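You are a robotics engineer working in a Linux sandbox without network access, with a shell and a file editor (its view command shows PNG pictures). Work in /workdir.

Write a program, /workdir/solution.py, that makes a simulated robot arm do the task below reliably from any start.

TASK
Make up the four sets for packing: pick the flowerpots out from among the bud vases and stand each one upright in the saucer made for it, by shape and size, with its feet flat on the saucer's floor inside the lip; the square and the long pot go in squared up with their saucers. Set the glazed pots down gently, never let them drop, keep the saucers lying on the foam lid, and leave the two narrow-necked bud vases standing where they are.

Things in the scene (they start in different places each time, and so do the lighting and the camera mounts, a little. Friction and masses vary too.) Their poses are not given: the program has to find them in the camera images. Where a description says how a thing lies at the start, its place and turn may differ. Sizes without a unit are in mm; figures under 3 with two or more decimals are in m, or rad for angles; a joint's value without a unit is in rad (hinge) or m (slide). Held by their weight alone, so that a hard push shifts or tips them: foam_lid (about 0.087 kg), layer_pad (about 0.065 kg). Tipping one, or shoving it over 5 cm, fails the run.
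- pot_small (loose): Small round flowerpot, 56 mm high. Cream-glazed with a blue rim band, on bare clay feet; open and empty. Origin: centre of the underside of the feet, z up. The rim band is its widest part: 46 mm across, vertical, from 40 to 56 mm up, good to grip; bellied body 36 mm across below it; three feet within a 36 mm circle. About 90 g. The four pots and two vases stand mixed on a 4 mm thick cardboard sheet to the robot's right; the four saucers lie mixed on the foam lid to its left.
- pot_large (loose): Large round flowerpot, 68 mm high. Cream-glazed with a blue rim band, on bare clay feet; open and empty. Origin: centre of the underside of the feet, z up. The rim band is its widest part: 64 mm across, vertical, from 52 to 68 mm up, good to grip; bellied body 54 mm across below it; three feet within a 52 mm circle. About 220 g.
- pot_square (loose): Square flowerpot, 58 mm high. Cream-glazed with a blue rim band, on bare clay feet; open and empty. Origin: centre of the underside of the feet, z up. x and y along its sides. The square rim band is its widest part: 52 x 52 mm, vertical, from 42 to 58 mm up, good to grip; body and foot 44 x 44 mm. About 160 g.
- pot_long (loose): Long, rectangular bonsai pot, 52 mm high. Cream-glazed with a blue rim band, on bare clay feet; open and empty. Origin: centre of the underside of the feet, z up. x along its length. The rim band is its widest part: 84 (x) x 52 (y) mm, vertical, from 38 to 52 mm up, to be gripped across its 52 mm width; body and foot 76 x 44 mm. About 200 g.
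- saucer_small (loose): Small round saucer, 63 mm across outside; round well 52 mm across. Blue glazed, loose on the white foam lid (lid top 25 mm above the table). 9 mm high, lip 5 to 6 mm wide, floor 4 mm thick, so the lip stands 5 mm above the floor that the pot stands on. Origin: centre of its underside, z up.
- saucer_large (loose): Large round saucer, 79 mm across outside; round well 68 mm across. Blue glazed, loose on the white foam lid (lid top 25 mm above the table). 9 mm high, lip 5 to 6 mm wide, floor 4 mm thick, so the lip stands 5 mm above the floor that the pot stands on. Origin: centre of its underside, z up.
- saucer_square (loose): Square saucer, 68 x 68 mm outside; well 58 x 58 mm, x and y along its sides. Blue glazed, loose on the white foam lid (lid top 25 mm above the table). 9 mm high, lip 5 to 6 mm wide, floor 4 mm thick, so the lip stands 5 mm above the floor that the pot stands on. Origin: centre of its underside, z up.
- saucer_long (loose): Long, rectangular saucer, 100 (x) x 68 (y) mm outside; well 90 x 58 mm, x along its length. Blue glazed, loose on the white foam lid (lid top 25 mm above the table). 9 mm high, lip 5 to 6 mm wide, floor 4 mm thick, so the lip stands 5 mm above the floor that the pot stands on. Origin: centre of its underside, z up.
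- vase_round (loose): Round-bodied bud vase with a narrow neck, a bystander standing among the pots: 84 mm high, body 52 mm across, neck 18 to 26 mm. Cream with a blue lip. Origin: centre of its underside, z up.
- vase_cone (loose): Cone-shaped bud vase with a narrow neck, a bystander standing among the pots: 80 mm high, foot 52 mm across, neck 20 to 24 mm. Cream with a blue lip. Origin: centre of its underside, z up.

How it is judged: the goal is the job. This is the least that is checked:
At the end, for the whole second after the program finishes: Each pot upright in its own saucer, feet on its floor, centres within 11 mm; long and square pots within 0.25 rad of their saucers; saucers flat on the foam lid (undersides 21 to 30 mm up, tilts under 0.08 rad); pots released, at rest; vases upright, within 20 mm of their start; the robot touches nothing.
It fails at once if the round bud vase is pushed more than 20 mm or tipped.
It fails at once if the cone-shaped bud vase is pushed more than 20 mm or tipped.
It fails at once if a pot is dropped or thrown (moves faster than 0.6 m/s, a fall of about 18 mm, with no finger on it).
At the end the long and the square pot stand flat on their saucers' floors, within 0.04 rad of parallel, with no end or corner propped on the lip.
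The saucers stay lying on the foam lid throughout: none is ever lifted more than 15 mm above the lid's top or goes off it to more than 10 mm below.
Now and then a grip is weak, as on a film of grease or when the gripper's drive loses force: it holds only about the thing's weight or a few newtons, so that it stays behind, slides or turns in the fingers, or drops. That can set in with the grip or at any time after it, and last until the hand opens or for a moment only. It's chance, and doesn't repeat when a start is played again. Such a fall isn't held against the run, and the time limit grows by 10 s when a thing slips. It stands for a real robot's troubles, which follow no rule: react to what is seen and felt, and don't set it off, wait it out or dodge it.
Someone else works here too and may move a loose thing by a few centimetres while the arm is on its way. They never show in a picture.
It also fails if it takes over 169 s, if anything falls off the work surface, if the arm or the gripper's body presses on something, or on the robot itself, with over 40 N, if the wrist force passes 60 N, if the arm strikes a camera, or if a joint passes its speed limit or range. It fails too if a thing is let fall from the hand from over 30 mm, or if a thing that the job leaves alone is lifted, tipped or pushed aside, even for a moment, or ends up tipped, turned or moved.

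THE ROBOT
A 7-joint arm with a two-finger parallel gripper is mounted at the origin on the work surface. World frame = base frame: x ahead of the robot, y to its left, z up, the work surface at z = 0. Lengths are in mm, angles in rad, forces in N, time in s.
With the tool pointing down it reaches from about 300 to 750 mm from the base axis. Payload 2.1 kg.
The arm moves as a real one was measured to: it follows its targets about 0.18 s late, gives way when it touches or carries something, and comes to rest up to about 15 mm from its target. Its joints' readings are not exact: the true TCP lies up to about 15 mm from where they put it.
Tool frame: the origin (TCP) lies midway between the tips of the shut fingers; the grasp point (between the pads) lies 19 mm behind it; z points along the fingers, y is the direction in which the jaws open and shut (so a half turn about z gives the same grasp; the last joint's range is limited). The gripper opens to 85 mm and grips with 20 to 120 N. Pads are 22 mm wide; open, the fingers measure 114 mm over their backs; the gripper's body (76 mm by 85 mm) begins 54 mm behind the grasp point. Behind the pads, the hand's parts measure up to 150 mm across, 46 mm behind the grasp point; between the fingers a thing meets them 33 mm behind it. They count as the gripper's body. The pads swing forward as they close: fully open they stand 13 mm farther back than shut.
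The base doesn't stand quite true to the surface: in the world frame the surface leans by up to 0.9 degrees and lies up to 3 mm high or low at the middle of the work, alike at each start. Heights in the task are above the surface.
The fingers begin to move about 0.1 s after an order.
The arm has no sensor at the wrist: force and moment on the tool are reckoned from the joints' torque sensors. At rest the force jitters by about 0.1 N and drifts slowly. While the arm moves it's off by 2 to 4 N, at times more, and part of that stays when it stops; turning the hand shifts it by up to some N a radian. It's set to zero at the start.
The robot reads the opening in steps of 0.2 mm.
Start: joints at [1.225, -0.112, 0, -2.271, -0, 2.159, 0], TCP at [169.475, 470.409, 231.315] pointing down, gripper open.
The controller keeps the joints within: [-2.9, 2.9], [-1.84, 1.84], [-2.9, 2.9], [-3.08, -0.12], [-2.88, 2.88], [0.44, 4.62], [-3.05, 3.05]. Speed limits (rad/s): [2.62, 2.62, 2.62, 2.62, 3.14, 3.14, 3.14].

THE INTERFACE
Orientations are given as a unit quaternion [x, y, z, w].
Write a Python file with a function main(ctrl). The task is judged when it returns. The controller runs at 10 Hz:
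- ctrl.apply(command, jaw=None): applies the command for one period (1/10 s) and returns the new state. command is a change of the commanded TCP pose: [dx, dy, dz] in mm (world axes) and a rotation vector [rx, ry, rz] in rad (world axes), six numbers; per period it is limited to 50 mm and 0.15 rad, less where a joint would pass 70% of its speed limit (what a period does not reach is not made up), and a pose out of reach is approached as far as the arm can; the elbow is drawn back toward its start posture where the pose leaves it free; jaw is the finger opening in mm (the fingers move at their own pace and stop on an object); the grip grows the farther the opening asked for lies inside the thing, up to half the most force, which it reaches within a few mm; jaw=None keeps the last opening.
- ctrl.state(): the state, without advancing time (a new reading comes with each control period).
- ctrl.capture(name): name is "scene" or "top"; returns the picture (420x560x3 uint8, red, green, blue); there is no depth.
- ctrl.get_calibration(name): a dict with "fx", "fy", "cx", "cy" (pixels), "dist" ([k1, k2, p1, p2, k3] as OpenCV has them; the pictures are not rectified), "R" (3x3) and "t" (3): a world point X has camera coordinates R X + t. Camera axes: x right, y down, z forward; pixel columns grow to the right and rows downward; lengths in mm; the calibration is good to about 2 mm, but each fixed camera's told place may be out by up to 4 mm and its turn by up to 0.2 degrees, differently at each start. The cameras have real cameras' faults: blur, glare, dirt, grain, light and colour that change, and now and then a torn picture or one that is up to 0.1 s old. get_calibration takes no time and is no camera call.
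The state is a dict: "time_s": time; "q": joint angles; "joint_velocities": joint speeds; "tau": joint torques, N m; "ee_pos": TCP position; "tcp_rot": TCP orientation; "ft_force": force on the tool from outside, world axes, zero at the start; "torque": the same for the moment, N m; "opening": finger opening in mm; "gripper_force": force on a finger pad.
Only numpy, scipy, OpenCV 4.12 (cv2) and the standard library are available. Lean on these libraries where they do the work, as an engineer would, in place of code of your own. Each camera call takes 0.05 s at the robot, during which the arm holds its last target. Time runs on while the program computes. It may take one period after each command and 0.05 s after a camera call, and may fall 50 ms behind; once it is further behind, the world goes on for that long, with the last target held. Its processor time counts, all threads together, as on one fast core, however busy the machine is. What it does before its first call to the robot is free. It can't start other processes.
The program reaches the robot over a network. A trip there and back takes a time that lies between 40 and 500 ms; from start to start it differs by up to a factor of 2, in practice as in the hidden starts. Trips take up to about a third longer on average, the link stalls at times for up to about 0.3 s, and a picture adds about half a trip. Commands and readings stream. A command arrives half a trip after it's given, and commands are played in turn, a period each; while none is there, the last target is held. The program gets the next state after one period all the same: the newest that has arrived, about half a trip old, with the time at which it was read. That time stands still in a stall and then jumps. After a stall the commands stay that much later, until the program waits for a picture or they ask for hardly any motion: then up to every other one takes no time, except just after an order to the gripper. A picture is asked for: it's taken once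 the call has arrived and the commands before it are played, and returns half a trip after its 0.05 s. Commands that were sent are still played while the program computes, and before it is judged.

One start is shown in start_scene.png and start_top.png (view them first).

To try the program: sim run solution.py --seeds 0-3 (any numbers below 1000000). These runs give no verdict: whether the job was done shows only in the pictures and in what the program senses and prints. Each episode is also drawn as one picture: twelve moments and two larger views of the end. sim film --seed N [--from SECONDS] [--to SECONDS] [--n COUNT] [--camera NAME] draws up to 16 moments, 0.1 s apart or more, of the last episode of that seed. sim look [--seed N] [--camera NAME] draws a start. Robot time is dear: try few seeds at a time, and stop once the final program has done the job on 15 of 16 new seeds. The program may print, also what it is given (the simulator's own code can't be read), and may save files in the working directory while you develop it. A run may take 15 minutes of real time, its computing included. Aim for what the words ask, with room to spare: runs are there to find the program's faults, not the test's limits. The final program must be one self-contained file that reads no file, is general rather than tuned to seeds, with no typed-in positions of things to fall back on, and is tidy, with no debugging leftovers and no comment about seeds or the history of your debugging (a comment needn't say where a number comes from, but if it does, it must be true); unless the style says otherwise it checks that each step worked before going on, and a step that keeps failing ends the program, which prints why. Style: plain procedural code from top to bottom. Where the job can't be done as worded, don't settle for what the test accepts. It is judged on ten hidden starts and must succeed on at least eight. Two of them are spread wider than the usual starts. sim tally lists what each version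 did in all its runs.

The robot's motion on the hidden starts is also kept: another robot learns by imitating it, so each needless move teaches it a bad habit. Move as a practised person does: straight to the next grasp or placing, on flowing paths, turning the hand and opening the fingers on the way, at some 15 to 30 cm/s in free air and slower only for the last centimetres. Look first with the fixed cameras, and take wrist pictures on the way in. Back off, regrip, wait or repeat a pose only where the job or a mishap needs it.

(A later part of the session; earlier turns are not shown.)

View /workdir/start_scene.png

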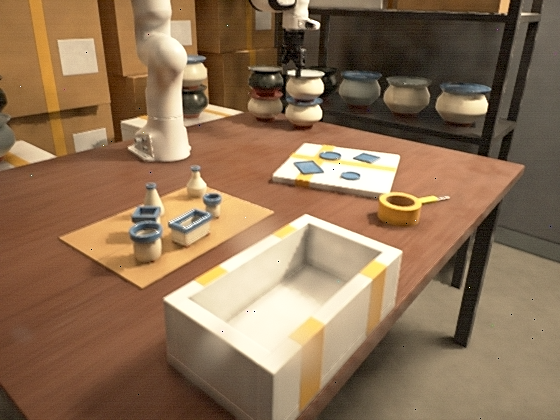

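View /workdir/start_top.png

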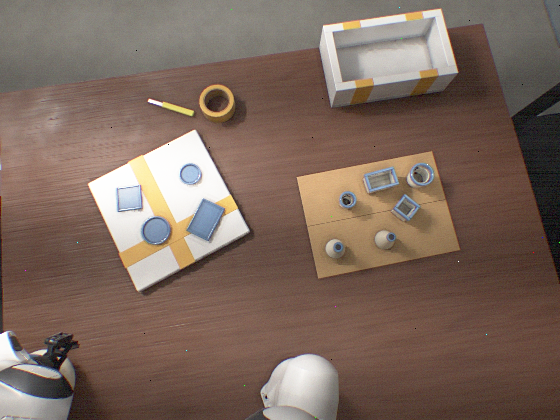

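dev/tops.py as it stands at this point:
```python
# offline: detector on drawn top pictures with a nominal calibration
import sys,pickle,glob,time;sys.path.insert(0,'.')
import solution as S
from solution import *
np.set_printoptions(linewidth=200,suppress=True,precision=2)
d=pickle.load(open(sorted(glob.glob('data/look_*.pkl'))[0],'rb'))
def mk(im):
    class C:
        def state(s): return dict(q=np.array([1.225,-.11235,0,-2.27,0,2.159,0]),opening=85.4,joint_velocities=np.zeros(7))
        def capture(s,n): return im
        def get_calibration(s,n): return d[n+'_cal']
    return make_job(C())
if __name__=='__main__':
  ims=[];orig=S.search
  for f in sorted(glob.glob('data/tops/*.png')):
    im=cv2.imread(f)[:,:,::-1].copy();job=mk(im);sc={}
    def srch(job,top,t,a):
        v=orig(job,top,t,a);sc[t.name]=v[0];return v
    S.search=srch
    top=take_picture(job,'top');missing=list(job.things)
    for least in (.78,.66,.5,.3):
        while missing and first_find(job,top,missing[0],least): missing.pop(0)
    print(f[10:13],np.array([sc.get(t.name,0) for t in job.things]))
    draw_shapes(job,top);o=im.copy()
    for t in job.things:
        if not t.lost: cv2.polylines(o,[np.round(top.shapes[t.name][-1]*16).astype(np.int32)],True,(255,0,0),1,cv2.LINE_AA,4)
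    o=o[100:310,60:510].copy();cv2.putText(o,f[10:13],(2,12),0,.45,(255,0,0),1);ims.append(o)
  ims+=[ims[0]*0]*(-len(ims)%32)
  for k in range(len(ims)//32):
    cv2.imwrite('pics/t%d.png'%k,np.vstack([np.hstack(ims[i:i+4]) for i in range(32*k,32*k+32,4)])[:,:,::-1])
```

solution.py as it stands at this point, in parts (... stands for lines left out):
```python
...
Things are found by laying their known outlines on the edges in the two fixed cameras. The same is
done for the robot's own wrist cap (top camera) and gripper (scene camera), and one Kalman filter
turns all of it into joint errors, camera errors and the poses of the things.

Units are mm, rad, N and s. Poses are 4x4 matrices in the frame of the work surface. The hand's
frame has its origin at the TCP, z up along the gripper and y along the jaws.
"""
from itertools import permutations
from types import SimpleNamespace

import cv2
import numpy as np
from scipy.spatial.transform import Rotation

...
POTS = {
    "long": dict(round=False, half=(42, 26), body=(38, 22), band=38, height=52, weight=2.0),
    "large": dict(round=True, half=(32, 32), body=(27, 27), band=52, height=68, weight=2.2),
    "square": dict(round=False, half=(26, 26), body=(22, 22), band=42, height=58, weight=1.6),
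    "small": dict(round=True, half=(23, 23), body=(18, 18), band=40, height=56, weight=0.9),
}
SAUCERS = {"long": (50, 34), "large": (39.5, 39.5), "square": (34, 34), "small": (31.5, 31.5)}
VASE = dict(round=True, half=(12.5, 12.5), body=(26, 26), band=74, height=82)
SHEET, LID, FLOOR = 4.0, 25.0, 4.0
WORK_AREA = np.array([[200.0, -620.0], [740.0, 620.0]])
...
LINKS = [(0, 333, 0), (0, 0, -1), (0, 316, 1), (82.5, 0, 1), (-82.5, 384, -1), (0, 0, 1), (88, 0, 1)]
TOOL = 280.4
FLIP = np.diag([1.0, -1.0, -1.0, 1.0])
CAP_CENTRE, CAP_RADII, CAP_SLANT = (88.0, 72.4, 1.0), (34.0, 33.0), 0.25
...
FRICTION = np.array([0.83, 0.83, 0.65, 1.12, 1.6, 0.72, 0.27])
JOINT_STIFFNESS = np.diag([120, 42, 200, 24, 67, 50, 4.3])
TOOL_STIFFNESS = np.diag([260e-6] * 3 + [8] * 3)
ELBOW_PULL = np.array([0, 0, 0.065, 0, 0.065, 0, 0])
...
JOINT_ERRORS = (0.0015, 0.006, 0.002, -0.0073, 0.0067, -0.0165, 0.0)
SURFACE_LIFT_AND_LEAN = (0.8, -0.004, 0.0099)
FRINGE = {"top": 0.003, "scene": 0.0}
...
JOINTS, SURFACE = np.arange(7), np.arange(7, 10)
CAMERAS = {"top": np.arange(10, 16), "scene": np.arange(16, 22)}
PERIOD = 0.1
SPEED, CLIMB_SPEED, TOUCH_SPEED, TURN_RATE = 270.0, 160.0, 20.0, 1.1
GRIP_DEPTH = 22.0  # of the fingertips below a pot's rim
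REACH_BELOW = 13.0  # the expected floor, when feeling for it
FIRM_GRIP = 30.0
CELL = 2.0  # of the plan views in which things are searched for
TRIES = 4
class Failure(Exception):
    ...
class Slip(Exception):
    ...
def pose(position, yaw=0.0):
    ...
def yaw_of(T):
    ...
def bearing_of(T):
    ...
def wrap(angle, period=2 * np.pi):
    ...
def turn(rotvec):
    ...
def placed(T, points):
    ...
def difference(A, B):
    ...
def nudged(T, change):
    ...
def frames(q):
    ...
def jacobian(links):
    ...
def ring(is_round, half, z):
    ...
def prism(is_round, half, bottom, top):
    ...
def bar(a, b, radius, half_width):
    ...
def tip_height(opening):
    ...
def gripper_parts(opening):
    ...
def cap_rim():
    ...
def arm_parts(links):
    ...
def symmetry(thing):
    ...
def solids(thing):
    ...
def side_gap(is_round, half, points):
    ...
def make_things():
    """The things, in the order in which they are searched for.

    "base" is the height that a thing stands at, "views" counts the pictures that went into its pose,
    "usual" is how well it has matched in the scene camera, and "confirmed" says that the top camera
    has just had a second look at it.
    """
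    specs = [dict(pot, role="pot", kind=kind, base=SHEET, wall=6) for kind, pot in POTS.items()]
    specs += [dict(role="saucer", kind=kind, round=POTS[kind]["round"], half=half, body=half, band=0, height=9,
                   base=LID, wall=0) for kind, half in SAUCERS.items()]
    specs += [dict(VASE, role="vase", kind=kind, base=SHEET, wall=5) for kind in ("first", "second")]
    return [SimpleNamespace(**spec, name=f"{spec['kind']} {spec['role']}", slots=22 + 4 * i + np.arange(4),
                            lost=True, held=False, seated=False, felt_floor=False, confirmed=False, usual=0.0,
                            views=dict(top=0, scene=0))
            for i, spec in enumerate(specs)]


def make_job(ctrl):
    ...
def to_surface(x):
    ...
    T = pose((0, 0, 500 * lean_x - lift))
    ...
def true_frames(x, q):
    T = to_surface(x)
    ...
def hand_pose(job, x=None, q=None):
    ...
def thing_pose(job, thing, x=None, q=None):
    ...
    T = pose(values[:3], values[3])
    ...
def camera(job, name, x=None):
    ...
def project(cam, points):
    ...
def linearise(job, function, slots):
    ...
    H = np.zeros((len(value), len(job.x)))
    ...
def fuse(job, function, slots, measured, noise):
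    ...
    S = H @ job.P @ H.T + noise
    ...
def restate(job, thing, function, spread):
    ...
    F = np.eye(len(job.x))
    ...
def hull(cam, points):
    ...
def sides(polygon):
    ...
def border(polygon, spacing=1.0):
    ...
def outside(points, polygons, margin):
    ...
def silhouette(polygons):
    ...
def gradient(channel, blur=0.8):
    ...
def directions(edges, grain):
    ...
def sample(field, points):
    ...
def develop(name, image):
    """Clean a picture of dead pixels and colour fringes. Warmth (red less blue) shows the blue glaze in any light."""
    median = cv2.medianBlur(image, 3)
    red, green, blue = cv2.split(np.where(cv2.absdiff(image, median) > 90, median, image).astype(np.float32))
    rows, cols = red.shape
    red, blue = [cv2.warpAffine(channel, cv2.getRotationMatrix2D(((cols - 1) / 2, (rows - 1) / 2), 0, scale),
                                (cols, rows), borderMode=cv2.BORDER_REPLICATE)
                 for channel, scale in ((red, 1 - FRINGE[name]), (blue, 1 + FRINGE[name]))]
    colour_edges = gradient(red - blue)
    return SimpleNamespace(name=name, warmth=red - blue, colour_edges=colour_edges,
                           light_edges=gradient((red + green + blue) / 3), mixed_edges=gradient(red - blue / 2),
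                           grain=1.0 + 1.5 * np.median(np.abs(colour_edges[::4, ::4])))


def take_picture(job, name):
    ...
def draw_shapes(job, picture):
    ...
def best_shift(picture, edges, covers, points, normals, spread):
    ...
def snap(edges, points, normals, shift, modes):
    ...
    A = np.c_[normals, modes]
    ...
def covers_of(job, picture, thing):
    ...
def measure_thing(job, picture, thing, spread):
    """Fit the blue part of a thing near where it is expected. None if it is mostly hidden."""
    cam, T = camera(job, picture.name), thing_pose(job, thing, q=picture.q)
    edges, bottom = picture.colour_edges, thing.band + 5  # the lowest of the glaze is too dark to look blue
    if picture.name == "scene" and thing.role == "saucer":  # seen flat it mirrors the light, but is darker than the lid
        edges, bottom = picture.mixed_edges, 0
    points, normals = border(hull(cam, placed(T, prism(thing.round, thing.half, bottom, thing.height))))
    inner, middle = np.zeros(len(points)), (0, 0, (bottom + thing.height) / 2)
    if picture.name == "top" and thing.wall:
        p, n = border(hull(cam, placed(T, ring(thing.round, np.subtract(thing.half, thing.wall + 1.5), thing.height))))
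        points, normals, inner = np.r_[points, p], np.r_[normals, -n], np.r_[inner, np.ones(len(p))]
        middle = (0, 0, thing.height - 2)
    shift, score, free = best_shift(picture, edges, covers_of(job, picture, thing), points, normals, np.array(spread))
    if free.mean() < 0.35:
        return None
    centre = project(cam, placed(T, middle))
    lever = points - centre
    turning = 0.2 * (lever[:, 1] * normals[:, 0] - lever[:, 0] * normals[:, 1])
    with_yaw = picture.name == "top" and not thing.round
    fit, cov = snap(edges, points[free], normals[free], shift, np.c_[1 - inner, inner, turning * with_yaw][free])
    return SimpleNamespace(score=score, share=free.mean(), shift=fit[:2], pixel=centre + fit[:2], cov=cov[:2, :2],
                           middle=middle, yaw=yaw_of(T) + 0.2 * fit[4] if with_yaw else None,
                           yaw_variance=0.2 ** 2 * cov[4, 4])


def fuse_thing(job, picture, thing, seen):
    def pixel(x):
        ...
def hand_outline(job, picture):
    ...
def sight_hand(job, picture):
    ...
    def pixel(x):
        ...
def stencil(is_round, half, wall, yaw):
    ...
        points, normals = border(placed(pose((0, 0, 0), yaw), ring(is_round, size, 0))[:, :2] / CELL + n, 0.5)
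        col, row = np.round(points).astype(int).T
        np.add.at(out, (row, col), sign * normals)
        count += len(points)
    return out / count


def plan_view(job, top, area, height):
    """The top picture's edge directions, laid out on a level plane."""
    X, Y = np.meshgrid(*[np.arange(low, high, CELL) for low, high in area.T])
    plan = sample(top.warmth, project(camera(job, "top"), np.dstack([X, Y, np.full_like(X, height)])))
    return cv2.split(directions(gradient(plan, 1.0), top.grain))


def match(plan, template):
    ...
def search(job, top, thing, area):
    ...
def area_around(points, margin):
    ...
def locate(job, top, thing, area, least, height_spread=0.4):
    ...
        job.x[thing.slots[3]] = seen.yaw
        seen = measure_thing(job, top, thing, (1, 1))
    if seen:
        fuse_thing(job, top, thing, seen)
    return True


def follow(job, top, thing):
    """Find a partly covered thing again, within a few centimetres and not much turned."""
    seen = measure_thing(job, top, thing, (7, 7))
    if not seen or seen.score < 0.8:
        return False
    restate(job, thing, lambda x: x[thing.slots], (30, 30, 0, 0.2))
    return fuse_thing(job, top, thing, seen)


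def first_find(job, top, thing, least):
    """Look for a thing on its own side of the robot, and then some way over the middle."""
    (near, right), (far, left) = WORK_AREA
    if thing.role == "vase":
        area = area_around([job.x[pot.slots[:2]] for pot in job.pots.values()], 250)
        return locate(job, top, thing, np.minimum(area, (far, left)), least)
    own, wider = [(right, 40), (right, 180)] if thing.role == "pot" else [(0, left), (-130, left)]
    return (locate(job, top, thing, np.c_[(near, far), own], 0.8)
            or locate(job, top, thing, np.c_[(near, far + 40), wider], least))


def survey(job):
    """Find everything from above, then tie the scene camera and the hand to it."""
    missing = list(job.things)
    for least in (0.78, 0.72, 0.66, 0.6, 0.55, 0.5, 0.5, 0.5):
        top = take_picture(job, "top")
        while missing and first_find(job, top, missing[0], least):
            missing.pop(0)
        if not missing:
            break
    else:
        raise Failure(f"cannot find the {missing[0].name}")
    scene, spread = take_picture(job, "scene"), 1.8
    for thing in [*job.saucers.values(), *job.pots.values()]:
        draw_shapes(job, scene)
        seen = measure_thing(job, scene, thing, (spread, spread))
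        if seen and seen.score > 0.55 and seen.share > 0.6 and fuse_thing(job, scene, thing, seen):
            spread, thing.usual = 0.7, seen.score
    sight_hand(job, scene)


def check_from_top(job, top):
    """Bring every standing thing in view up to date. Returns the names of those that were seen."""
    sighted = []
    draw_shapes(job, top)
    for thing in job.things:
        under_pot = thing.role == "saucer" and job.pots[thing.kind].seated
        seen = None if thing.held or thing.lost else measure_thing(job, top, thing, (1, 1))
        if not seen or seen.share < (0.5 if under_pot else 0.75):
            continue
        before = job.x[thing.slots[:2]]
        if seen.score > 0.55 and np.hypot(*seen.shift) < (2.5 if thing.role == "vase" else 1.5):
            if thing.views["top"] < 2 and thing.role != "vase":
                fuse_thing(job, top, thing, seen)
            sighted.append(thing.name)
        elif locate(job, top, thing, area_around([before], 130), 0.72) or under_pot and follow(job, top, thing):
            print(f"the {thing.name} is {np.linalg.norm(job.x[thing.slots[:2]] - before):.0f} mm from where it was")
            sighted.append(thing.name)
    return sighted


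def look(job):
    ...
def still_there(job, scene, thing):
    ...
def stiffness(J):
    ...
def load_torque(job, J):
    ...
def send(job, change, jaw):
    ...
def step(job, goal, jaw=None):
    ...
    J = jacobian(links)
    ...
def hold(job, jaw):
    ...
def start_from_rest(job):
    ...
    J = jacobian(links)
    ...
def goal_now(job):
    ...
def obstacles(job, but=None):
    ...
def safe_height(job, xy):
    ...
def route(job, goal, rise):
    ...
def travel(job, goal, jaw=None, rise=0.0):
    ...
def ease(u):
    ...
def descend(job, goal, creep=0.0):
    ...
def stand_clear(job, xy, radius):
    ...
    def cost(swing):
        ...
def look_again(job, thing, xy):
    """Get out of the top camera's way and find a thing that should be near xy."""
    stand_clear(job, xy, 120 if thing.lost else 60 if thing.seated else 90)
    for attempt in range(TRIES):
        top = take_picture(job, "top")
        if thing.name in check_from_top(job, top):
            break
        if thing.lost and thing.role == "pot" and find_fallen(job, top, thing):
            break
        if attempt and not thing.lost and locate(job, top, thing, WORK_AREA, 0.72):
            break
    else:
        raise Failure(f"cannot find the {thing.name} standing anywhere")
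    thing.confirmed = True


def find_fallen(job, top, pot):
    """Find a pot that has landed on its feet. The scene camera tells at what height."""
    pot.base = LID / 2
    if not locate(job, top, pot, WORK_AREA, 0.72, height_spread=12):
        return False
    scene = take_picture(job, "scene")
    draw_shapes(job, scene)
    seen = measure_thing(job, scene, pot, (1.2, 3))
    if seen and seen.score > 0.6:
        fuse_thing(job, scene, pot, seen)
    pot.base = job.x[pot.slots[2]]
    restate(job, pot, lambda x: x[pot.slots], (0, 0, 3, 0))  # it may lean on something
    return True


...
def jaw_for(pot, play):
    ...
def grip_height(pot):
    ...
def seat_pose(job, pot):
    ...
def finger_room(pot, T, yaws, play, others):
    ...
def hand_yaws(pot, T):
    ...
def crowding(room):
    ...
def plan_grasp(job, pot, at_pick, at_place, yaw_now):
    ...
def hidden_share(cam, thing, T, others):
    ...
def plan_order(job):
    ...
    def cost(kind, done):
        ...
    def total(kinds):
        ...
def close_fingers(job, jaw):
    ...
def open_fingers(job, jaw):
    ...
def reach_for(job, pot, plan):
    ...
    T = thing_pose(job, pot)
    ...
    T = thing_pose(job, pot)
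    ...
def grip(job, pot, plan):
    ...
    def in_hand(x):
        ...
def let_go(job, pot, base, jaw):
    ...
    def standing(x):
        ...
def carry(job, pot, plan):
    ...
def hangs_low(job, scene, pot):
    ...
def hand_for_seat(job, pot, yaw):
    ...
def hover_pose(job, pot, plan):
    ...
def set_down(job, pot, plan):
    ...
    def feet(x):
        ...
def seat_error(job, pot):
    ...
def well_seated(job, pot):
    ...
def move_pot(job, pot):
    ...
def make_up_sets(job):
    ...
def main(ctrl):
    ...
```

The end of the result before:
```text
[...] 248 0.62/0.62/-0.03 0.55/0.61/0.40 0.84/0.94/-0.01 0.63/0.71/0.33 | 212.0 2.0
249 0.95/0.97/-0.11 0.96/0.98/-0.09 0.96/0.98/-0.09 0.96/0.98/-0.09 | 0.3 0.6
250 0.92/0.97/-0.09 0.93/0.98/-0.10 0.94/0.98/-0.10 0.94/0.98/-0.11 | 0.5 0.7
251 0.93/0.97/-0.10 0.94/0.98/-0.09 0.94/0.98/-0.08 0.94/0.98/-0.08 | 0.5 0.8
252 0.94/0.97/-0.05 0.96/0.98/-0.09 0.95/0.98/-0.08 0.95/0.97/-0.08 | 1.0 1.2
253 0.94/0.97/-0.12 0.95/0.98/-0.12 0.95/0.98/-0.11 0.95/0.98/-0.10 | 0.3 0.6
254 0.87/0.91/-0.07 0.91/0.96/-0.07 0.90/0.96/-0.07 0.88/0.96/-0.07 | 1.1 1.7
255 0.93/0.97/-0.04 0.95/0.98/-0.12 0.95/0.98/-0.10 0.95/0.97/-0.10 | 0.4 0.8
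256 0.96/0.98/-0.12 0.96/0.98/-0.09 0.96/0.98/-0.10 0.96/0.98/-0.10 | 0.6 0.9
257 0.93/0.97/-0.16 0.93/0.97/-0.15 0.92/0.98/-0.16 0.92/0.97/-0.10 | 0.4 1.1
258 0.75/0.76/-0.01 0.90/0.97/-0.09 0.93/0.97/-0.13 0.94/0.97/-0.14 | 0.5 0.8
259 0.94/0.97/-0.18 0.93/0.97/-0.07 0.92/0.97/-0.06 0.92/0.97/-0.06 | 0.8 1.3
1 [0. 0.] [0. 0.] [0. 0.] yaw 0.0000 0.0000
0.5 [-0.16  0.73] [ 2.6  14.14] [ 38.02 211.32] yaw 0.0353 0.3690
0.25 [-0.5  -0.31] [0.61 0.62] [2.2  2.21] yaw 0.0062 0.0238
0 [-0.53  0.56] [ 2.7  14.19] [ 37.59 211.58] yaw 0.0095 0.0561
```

```bash
cd /workdir && python - <<'E'
import cv2,numpy as np
rows=[]
for s,(x,y) in ((241,(65,120)),(247,(90,115)),(248,(80,130)),(223,(65,140))):
    im=cv2.imread(f'data/tops/{s}.png')[y:y+170,x:x+170].astype(np.float32)
    b,g,r=cv2.split(im)
    st=lambda c:cv2.merge([np.clip((c-np.percentile(c[50:120,50:120],90))*4+230,0,255)]*3)
    rows.append(np.hstack([im,st(r),st(g),st(r-b/4)]))
cv2.imwrite('pics/a.png',cv2.resize(np.vstack(rows),None,fx=2.4,fy=2.4,interpolation=cv2.INTER_CUBIC))
E
```

View /workdir/pics/a.png

```text
[ WARN:0@0.206] global loadsave.cpp:1063 imwrite_ Unsupported depth image for selected encoder is fallbacked to CV_8U.
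```

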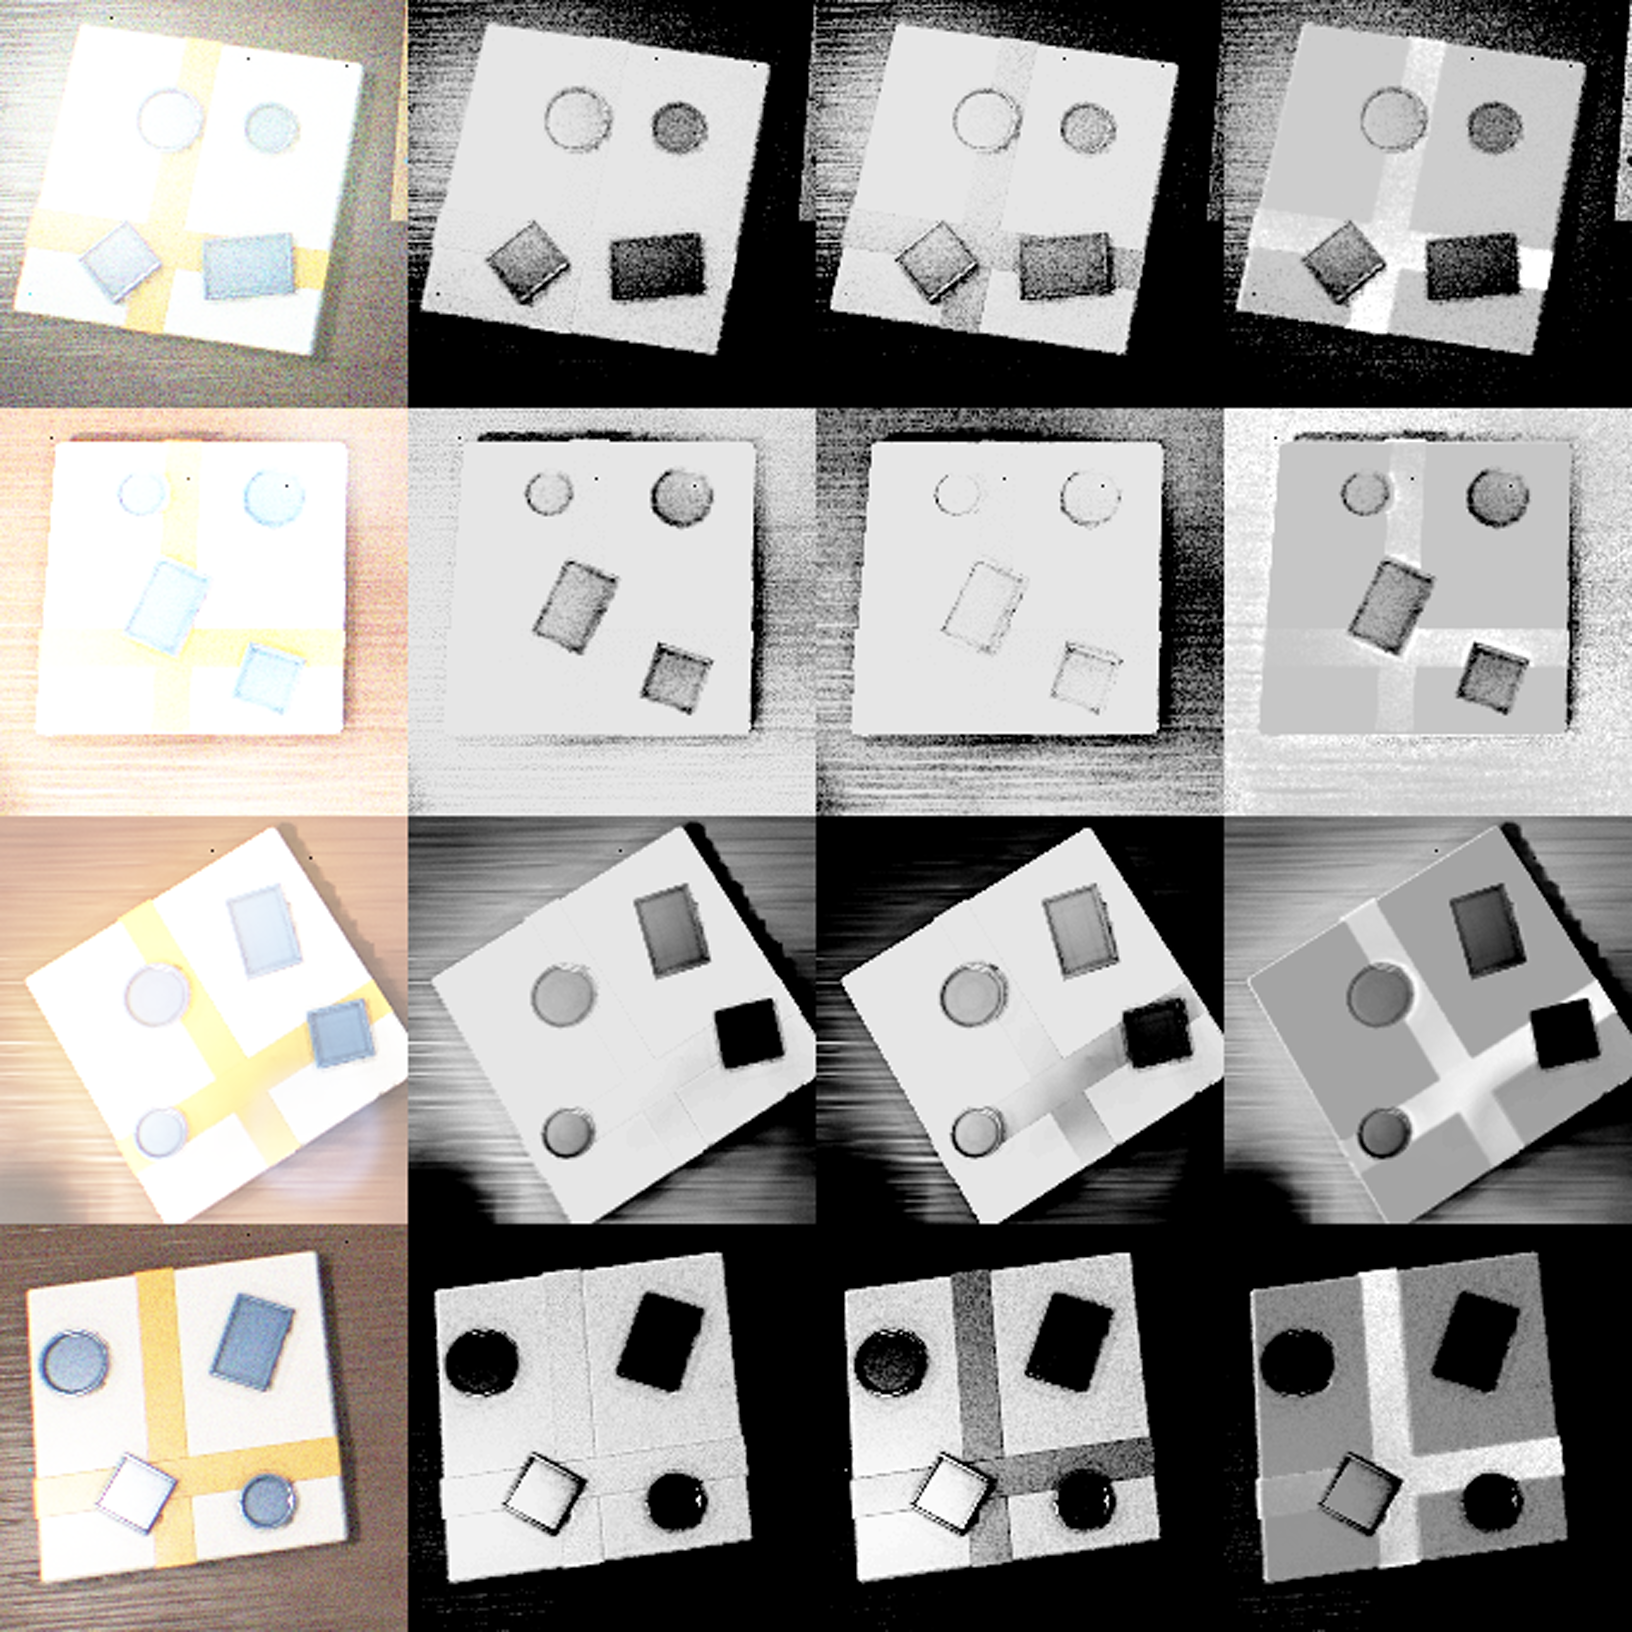

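```bash
cd /workdir && cp solution.py dev/solution_v2.py && python - <<'E'
s=open('solution.py').read()
def rep(old,new):
    global s
    assert s.count(old)==1,old
    s=s.replace(old,new)
rep("from itertools import permutations","from itertools import combinations, permutations, product")
rep('''    """Clean a picture of dead pixels and colour fringes. Warmth (red less blue) shows the blue glaze in any light."""
''','''    """Clean a picture of dead pixels and colour fringes, and find its edges.

    Warmth (red less blue) shows the blue glaze and ignores shadows. Glare can wash a saucer's blue out,
    but in red it stays darker than the lid and its tape. The lid is then burnt out and has no grain,
    so red is boosted to let faint edges count.
    """
''')
rep('''    return SimpleNamespace(name=name, warmth=red - blue, colour_edges=colour_edges,
                           light_edges=gradient((red + green + blue) / 3), mixed_edges=gradient(red - blue / 2),
                           grain=1.0 + 1.5 * np.median(np.abs(colour_edges[::4, ::4])))
''','''    grain = 1.0 + 1.5 * float(np.median(np.abs(colour_edges[::4, ::4])))
    return SimpleNamespace(name=name, grain=grain, warmth=red - blue, red=grain * red, colour_edges=colour_edges,
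                           saucer_edges=gradient(grain * red if name == "top" else red - blue / 2),
                           light_edges=gradient((red + green + blue) / 3))
''')
rep('''        edges, bottom = picture.mixed_edges, 0
''','''        edges, bottom = picture.saucer_edges, 0
''')
rep('''    shift, score, free = best_shift(picture, edges, covers_of(job, picture, thing), points, normals, np.array(spread))
    if free.mean() < 0.35:
''','''    outline = covers_of(job, picture, thing), points, normals, np.array(spread)
    shift, score, free = best_shift(picture, edges, *outline)
    if picture.name == "top" and thing.role == "saucer" and score < 0.93:
        in_red = best_shift(picture, picture.saucer_edges, *outline)
        if in_red[1] > score:
            edges, (shift, score, free) = picture.saucer_edges, in_red
    if free.mean() < 0.35:
''')
a=s.index('def plan_view(');b=s.index('def follow(')
s=s[:a]+'''def plan_view(job, top, channel, area, height):
    """The edge directions in a channel of the top picture, laid out on a level plane."""
    X, Y = np.meshgrid(*[np.arange(low, high, CELL) for low, high in area.T])
    plan = sample(channel, project(camera(job, "top"), np.dstack([X, Y, np.full_like(X, height)])))
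    return cv2.split(directions(gradient(plan, 1.0), top.grain))


def match(plan, template):
    return sum(cv2.filter2D(plan[k], -1, template[..., k], borderType=cv2.BORDER_CONSTANT) for k in (0, 1))


def least_spacing(a, b):
    return min(a.body) + min(b.body) - 6


def search(job, top, thing, area, count=1):
    """The best places for an upright thing in an area, away from the other things."""
    channel = top.red if thing.role == "saucer" else top.warmth
    plan = plan_view(job, top, channel, area, thing.base + thing.height - 3)
    yaws = [0.0] if thing.round else np.arange(0, symmetry(thing) - 0.01, np.pi / 16)
    by_yaw = np.array([match(plan, stencil(thing.round, thing.half, thing.wall, yaw)) for yaw in yaws])
    scores = by_yaw.max(0)
    if thing.role == "vase":
        belly = match(plan_view(job, top, channel, area, thing.base + 18), stencil(True, thing.body, 0, 0.0))
        scores = 0.6 * scores + 0.5 * cv2.dilate(belly, np.ones((5, 5)))
    for other in job.things:
        stacked = (thing.role, other.role) == ("pot", "saucer") or (other.seated and other.kind == thing.kind)
        if not (other is thing or other.lost or other.held or stacked):
            col, row = (job.x[other.slots[:2]] - area[0]) / CELL
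            cv2.circle(scores, (int(col), int(row)), int(least_spacing(thing, other) / CELL), 0, -1)
    places = []
    for _ in range(count):
        _, score, _, (col, row) = cv2.minMaxLoc(scores)
        places.append(SimpleNamespace(thing=thing, score=score, xy=area[0] + CELL * np.array([col, row]),
                                      yaw=yaws[by_yaw[:, row, col].argmax()]))
        cv2.circle(scores, (col, row), int(least_spacing(thing, thing) / CELL), 0, -1)
    return places


def area_around(points, margin):
    return np.array([np.min(points, 0) - margin, np.max(points, 0) + margin])


def take_up(job, top, place, height_spread=0.4):
    """Take up a thing's pose afresh at a place where it was found."""
    thing = place.thing
    restate(job, thing, lambda x: np.r_[place.xy, thing.base, place.yaw], (15, 15, height_spread, 0.2))
    thing.lost = False
    draw_shapes(job, top)
    seen = measure_thing(job, top, thing, (1, 1))
    if seen and seen.yaw is not None:
        job.x[thing.slots[3]] = seen.yaw
        seen = measure_thing(job, top, thing, (1, 1))
    if seen:
        fuse_thing(job, top, thing, seen)


def locate(job, top, thing, area, height_spread=0.4):
    """Find a thing anew in an area. False if nothing there is much like it."""
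    place, = search(job, top, thing, area)
    if place.score > 0.72:
        take_up(job, top, place, height_spread)
    return place.score > 0.72


'''+s[b:]
a=s.index('def first_find(');b=s.index('    scene, spread = take_picture(job, "scene"), 1.8')
s=s[:a]+'''def share_out(job, top, role):
    """The places, one each, that together best match the things of a role.

    Pots are expected to the robot's right and saucers to its left, but may be some way over the middle.
    """
    (near, right), (far, left) = WORK_AREA
    side = {"pot": -1, "saucer": 1, "vase": 0}[role]
    if side:
        area = np.c_[(near, far + 40), (right, 180) if side < 0 else (-130, left)]
    else:
        area = np.minimum(area_around([job.x[pot.slots[:2]] for pot in job.pots.values()], 250), (far, left))

    def merit(places):
        if any(np.hypot(*(a.xy - b.xy)) < least_spacing(a.thing, b.thing) for a, b in combinations(places, 2)):
            return -np.inf
        return sum(place.score - 0.1 * (side * place.xy[1] < -40) for place in places)

    return max(product(*[search(job, top, thing, area, 4) for thing in job.things if thing.role == role]), key=merit)


def survey(job):
    """Find everything from above, then tie the scene camera and the hand to it."""
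    top = take_picture(job, "top")
    for role in ("pot", "saucer", "vase"):
        for least in (0.75, 0.65, 0.55, 0.5, 0.5):
            places = share_out(job, top, role)
            worst = min(places, key=lambda place: place.score)
            if worst.score > least:
                break
            top = take_picture(job, "top")
        else:
            raise Failure(f"cannot find the {worst.thing.name}")
        for place in places:
            take_up(job, top, place)
'''+s[b:]
rep('locate(job, top, thing, area_around([before], 130), 0.72)','locate(job, top, thing, area_around([before], 130))')
rep('locate(job, top, thing, WORK_AREA, 0.72)','locate(job, top, thing, WORK_AREA)')
rep('locate(job, top, pot, WORK_AREA, 0.72, height_spread=12)','locate(job, top, pot, WORK_AREA, height_spread=12)')
rep('"""The things, in the order in which they are searched for.','"""The pots, saucers and vases.')
open('solution.py','w').write(s)

t=open('dev/tops.py').read()
a=t.index("  ims=[];orig");b=t.index("    draw_shapes(job,top);o=")
t=t[:a]+'''  ims=[];orig=S.search
  for f in sorted(glob.glob('data/tops/*.png')):
    im=cv2.imread(f)[:,:,::-1].copy();job=mk(im);opts=[]
    def srch(*a):
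        v=orig(*a);opts.append(v);return v
    S.search=srch
    top=take_picture(job,'top');sc=[];mg=[];t0=time.process_time()
    for role in ('pot','saucer','vase'):
        opts.clear();pl=share_out(job,top,role);sc+=[p.score for p in pl]
        tot=sorted([sum(p.score for p in c) for c in product(*opts) if not any(np.hypot(*(a.xy-b.xy))<least_spacing(a.thing,b.thing) for a,b in combinations(c,2))])
        mg.append(tot[-1]-tot[-2-(role=='vase')])
        for p in pl: take_up(job,top,p)
    t1=time.process_time();draw_shapes(job,top)
    print(f[10:13],np.array(sc),'margin',np.array(mg),'meas %.2f %.2f'%tuple(min(measure_thing(job,top,t,(1,1)).score for t in g.values()) for g in (job.pots,job.saucers)),'%.2fs'%(t1-t0))
'''+t[b:]
open('dev/tops.py','w').write(t)
E
python -m pyflakes solution.py; OMP_NUM_THREADS=1 python dev/tops.py
```

```text
103 [0.96 0.98 0.9  0.99 0.94 1.   0.96 0.96 1.   0.88] margin [0.55 0.21 0.48] meas 0.97 0.97 1.59s
200 [0.93 0.99 0.95 0.99 0.98 0.99 0.95 0.99 1.06 1.01] margin [0.51 0.17 0.51] meas 0.96 0.97 1.61s
201 [0.92 0.99 0.92 0.98 0.98 0.99 0.97 0.99 1.05 0.95] margin [0.36 0.17 0.54] meas 0.97 0.98 1.73s
202 [0.88 0.97 0.92 0.96 0.96 0.98 0.93 0.99 1.02 0.86] margin [0.45 0.17 0.38] meas 0.95 0.95 1.71s
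203 [0.96 0.99 0.92 0.99 0.96 0.99 0.97 0.99 1.08 0.97] margin [0.42 0.15 0.53] meas 0.96 0.96 1.90s
204 [0.95 0.97 0.94 0.97 0.94 0.99 0.95 0.99 0.98 0.9 ] margin [0.5  0.17 0.48] meas 0.96 0.94 1.93s
205 [0.96 0.99 0.97 0.99 0.94 0.99 0.95 0.98 1.   0.94] margin [0.4  0.13 0.45] meas 0.98 0.96 1.61s
206 [0.89 0.98 0.88 0.98 0.95 0.99 0.94 0.99 1.08 1.02] margin [0.44 0.15 0.67] meas 0.93 0.95 1.65s
207 [0.83 0.97 0.95 0.98 0.96 0.98 0.95 0.99 1.04 0.96] margin [0.43 0.19 0.45] meas 0.96 0.97 1.62s
208 [0.96 0.99 0.94 0.99 0.96 0.99 0.97 0.99 1.04 0.98] margin [0.45 0.19 0.49] meas 0.96 0.97 1.79s
209 [0.86 0.99 0.95 0.98 0.95 0.99 0.95 0.98 0.98 0.91] margin [0.47 0.17 0.42] meas 0.97 0.97 1.83s
210 [0.89 0.99 0.92 0.99 0.98 0.99 0.97 0.99 1.05 0.97] margin [0.45 0.18 0.39] meas 0.97 0.97 1.84s
211 [0.89 0.87 0.87 0.92 0.96 0.99 0.97 0.99 1.03 0.89] margin [0.39 0.27 0.43] meas 0.94 0.94 1.67s
212 [0.95 0.99 0.95 0.99 0.94 0.99 0.95 0.99 1.07 1.05] margin [0.44 0.19 0.57] meas 0.96 0.97 1.56s
213 [0.92 0.94 0.83 0.98 0.97 0.99 0.97 0.99 1.04 0.84] margin [0.39 0.12 0.32] meas 0.95 0.96 1.69s
214 [0.94 0.99 0.93 0.97 0.96 0.99 0.96 0.99 1.05 0.94] margin [0.4  0.2  0.52] meas 0.97 0.98 1.89s
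215 [0.97 0.98 0.95 0.99 0.94 0.95 0.95 0.97 1.01 0.93] margin [0.35 0.35 0.53] meas 0.95 0.96 1.79s
216 [0.96 0.99 0.94 0.98 0.97 0.99 0.96 0.99 1.08 1.02] margin [0.44 0.17 0.58] meas 0.97 0.96 1.79s
217 [0.89 0.99 0.96 0.99 0.98 1.   0.96 0.99 1.02 0.85] margin [0.48 0.16 0.34] meas 0.97 0.97 1.73s
218 [0.94 0.99 0.93 0.99 0.96 0.98 0.95 0.98 1.05 1.02] margin [0.49 0.09 0.56] meas 0.97 0.94 2.02s
219 [0.97 0.99 0.96 0.99 0.98 0.99 0.96 0.99 1.08 0.97] margin [0.46 0.13 0.54] meas 0.96 0.97 1.61s
220 [0.96 0.99 0.95 0.99 0.98 0.99 0.96 0.99 1.08 0.95] margin [0.46 0.17 0.48] meas 0.97 0.98 1.55s
221 [0.97 0.99 0.96 0.99 0.96 0.98 0.97 0.96 1.03 0.99] margin [0.45 0.06 0.55] meas 0.97 0.96 1.46s
222 [0.96 0.98 0.95 0.96 0.95 0.99 0.97 0.98 0.98 0.95] margin [0.51 0.11 0.54] meas 0.96 0.95 1.60s
223 [0.91 0.97 0.93 0.98 0.95 0.98 0.87 0.98 0.99 0.84] margin [0.45 0.15 0.37] meas 0.95 0.93 1.54s
224 [0.89 0.99 0.92 0.99 0.93 0.99 0.94 0.99 1.09 0.97] margin [0.44 0.18 0.56] meas 0.98 0.98 1.76s
225 [0.87 0.99 0.95 0.99 0.97 0.99 0.96 0.99 1.07 1.02] margin [0.45 0.19 0.61] meas 0.96 0.97 1.72s
226 [0.93 0.99 0.95 0.98 0.95 0.99 0.97 0.99 1.05 0.98] margin [0.43 0.25 0.54] meas 0.97 0.97 1.87s
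227 [0.97 0.99 0.94 0.98 0.93 0.99 0.95 0.98 1.04 0.97] margin [0.46 0.11 0.44] meas 0.97 0.98 1.64s
228 [0.94 0.9  0.95 0.98 0.98 0.99 0.95 0.99 0.89 0.85] margin [0.5  0.11 0.25] meas 0.96 0.97 1.79s
229 [0.94 0.98 0.94 0.98 0.97 0.99 0.97 0.99 1.06 1.03] margin [0.49 0.16 0.62] meas 0.97 0.97 1.79s
230 [0.96 0.99 0.97 0.99 0.96 0.99 0.97 0.99 0.95 0.92] margin [0.53 0.18 0.46] meas 0.97 0.98 1.77s
231 [0.97 0.99 0.84 0.98 0.95 0.98 0.96 0.99 1.01 1.  ] margin [0.34 0.22 0.55] meas 0.94 0.96 1.77s
232 [0.89 0.94 0.88 0.94 0.95 0.99 0.96 0.99 0.96 0.8 ] margin [0.46 0.16 0.35] meas 0.93 0.94 1.78s
233 [0.97 0.99 0.94 0.98 0.94 0.98 0.97 0.99 1.06 0.97] margin [0.15 0.25 0.52] meas 0.97 0.97 1.80s
234 [0.91 0.99 0.93 0.99 0.97 0.99 0.97 0.99 1.06 0.98] margin [0.41 0.18 0.53] meas 0.96 0.98 1.77s
235 [0.92 0.97 0.96 0.99 0.98 0.99 0.95 0.98 1.08 0.97] margin [0.49 0.19 0.52] meas 0.97 0.96 1.71s
236 [0.96 0.99 0.96 0.98 0.94 0.99 0.96 0.98 0.97 0.94] margin [0.46 0.18 0.5 ] meas 0.96 0.97 1.69s
237 [0.97 0.99 0.96 0.97 0.92 0.99 0.96 0.98 1.05 1.04] margin [0.38 0.29 0.52] meas 0.97 0.97 1.78s
238 [0.97 0.99 0.93 0.99 0.97 0.99 0.96 0.99 0.96 0.96] margin [0.46 0.3  0.54] meas 0.97 0.96 1.64s
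239 [0.94 0.97 0.85 0.97 0.97 0.98 0.88 0.97 1.01 0.89] margin [0.42 0.27 0.37] meas 0.90 0.94 1.60s
240 [0.94 0.99 0.94 0.99 0.97 0.99 0.97 0.99 1.04 0.99] margin [0.52 0.18 0.49] meas 0.96 0.96 1.62s
241 [0.84 0.96 0.92 0.97 0.94 0.92 0.94 0.97 0.99 0.86] margin [0.42 0.11 0.41] meas 0.95 0.94 1.75s
242 [0.97 0.99 0.95 0.99 0.96 0.93 0.97 0.99 1.05 1.02] margin [0.41 0.19 0.61] meas 0.96 0.94 1.64s
243 [0.92 0.95 0.88 0.96 0.95 0.99 0.96 0.99 1.04 0.86] margin [0.3  0.3  0.35] meas 0.95 0.97 1.61s
244 [0.82 0.97 0.96 0.97 0.97 0.99 0.95 0.98 0.89 0.87] margin [0.46 0.1  0.4 ] meas 0.96 0.96 1.56s
245 [0.85 0.99 0.94 0.99 0.97 0.99 0.96 0.99 1.04 1.04] margin [0.48 0.22 0.55] meas 0.97 0.95 1.60s
246 [0.9  0.95 0.86 0.95 0.94 0.99 0.97 0.99 0.87 0.75] margin [0.46 0.17 0.32] meas 0.94 0.94 1.70s
247 [0.59 0.71 0.67 0.78 0.91 0.85 0.87 0.76 0.72 0.7 ] margin [0.16 0.13 0.25] meas 0.75 0.88 1.65s
248 [0.96 0.98 0.96 0.98 0.95 0.89 0.96 0.92 1.06 0.98] margin [0.49 0.29 0.5 ] meas 0.97 0.93 1.60s
249 [0.97 0.99 0.96 0.99 0.98 0.99 0.96 0.99 0.98 0.86] margin [0.41 0.18 0.33] meas 0.97 0.97 1.67s
250 [0.96 0.99 0.91 0.99 0.94 0.99 0.96 0.99 1.08 0.98] margin [0.5  0.1  0.56] meas 0.96 0.97 1.53s
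251 [0.93 0.99 0.89 0.98 0.96 0.99 0.94 0.99 1.06 0.91] margin [0.45 0.15 0.45] meas 0.96 0.97 1.57s
252 [0.96 0.99 0.95 0.99 0.98 0.99 0.95 0.99 1.   0.95] margin [0.44 0.16 0.46] meas 0.97 0.97 1.59s
253 [0.96 0.99 0.91 0.98 0.95 0.99 0.96 0.99 1.08 1.07] margin [0.39 0.06 0.62] meas 0.97 0.97 1.66s
254 [0.95 0.99 0.96 0.99 0.93 0.99 0.88 0.98 1.08 0.92] margin [0.44 0.24 0.51] meas 0.97 0.95 1.86s
255 [0.96 0.99 0.95 0.99 0.95 0.99 0.96 0.99 1.03 0.95] margin [0.5  0.2  0.55] meas 0.97 0.97 1.73s
256 [0.91 0.99 0.95 0.99 0.97 0.99 0.97 0.99 1.01 0.98] margin [0.52 0.21 0.53] meas 0.96 0.98 1.77s
257 [0.96 0.99 0.96 0.99 0.93 0.98 0.97 0.99 1.07 1.07] margin [0.49 0.28 0.65] meas 0.97 0.97 1.68s
258 [0.88 0.97 0.92 0.97 0.97 0.99 0.95 0.99 1.05 0.9 ] margin [0.39 0.27 0.49] meas 0.95 0.94 1.79s
259 [0.88 0.99 0.95 0.99 0.97 0.98 0.92 0.99 1.06 0.94] margin [0.44 0.15 0.51] meas 0.96 0.97 1.80s
```

```bash
cd /workdir && cat > dev/sharp.py <<'E'
import sys;sys.path.insert(0,'dev')
from tops import *
def run(cell,blur,k,grow):
    S.CELL=cell
    def pv(job,top,channel,area,height):
        X,Y=np.meshgrid(*[np.arange(l,h,cell) for l,h in area.T])
        plan=sample(channel,project(camera(job,'top'),np.dstack([X,Y,np.full_like(X,height)])))
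        e=gradient(plan,blur);m=e[...,0]**2+e[...,1]**2
        if k>1:m=cv2.dilate(m,np.ones((k,k)))
        return cv2.split(e/np.sqrt(m+np.float32((top.grain*cell/2)**2))[...,None])
    S.plan_view=pv
    R=[];M=[];P=[];T=0
    for f in sorted(glob.glob('data/tops/*.png')):
        im=cv2.imread(f)[:,:,::-1].copy();job=mk(im);opts=[]
        def srch(*a):
            v=orig(*a);opts.append(v);return v
        S.search=srch;top=take_picture(job,'top');sc=[];mg=[];t0=time.process_time()
        for role in ('pot','saucer','vase'):
            opts.clear();pl=share_out(job,top,role);sc.append(min(p.score for p in pl))
            tot=sorted([sum(p.score for p in c) for c in product(*opts) if not any(np.hypot(*(a.xy-b.xy))<least_spacing(a.thing,b.thing) for a,b in combinations(c,2))])
            mg.append(tot[-1]-tot[-2-(role=='vase')])
            for p in pl: take_up(job,top,p)
        T+=time.process_time()-t0
        R.append(sc);M.append(mg);P.append([job.x[t.slots[:2]] for t in job.things[:8]])
    return np.array(R),np.array(M),np.array(P),T/61
orig=S.search
base=None
for a in eval(sys.argv[1]):
    R,M,P,T=run(*a,0)
    if base is None: base=P
    print(a,'score min',R.min(0),'p10',np.percentile(R,10,axis=0),'margin min',M.min(0),'p10',np.percentile(M,10,axis=0),'diff %.1f'%np.abs(P-base).max(),'%.2fs'%T,flush=True)
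E
OMP_NUM_THREADS=1 python dev/sharp.py "[(2,1.0,1),(2,1.0,3),(3,0.6,1),(3,0.6,3),(2.5,0.8,3)]"
```

```text
(2, 1.0, 1) score min [0.59 0.76 0.7 ] p10 [0.85 0.92 0.85] margin min [0.15 0.06 0.25] p10 [0.38 0.11 0.35] diff 0.0 1.83s
(2, 1.0, 3) score min [0.48 0.49 0.59] p10 [0.69 0.67 0.69] margin min [0.13 0.02 0.2 ] p10 [0.32 0.11 0.28] diff 350.3 1.80s
(3, 0.6, 1) score min [0.54 0.75 0.65] p10 [0.77 0.91 0.81] margin min [0.14 0.03 0.21] p10 [0.35 0.11 0.31] diff 0.4 0.79s
(3, 0.6, 3) score min [0.44 0.48 0.57] p10 [0.64 0.65 0.67] margin min [0.1  0.02 0.2 ] p10 [0.29 0.1  0.26] diff 351.1 0.80s
(2.5, 0.8, 3) score min [0.46 0.5  0.56] p10 [0.69 0.66 0.64] margin min [0.11 0.04 0.17] p10 [0.32 0.12 0.26] diff 347.5 1.27s
```

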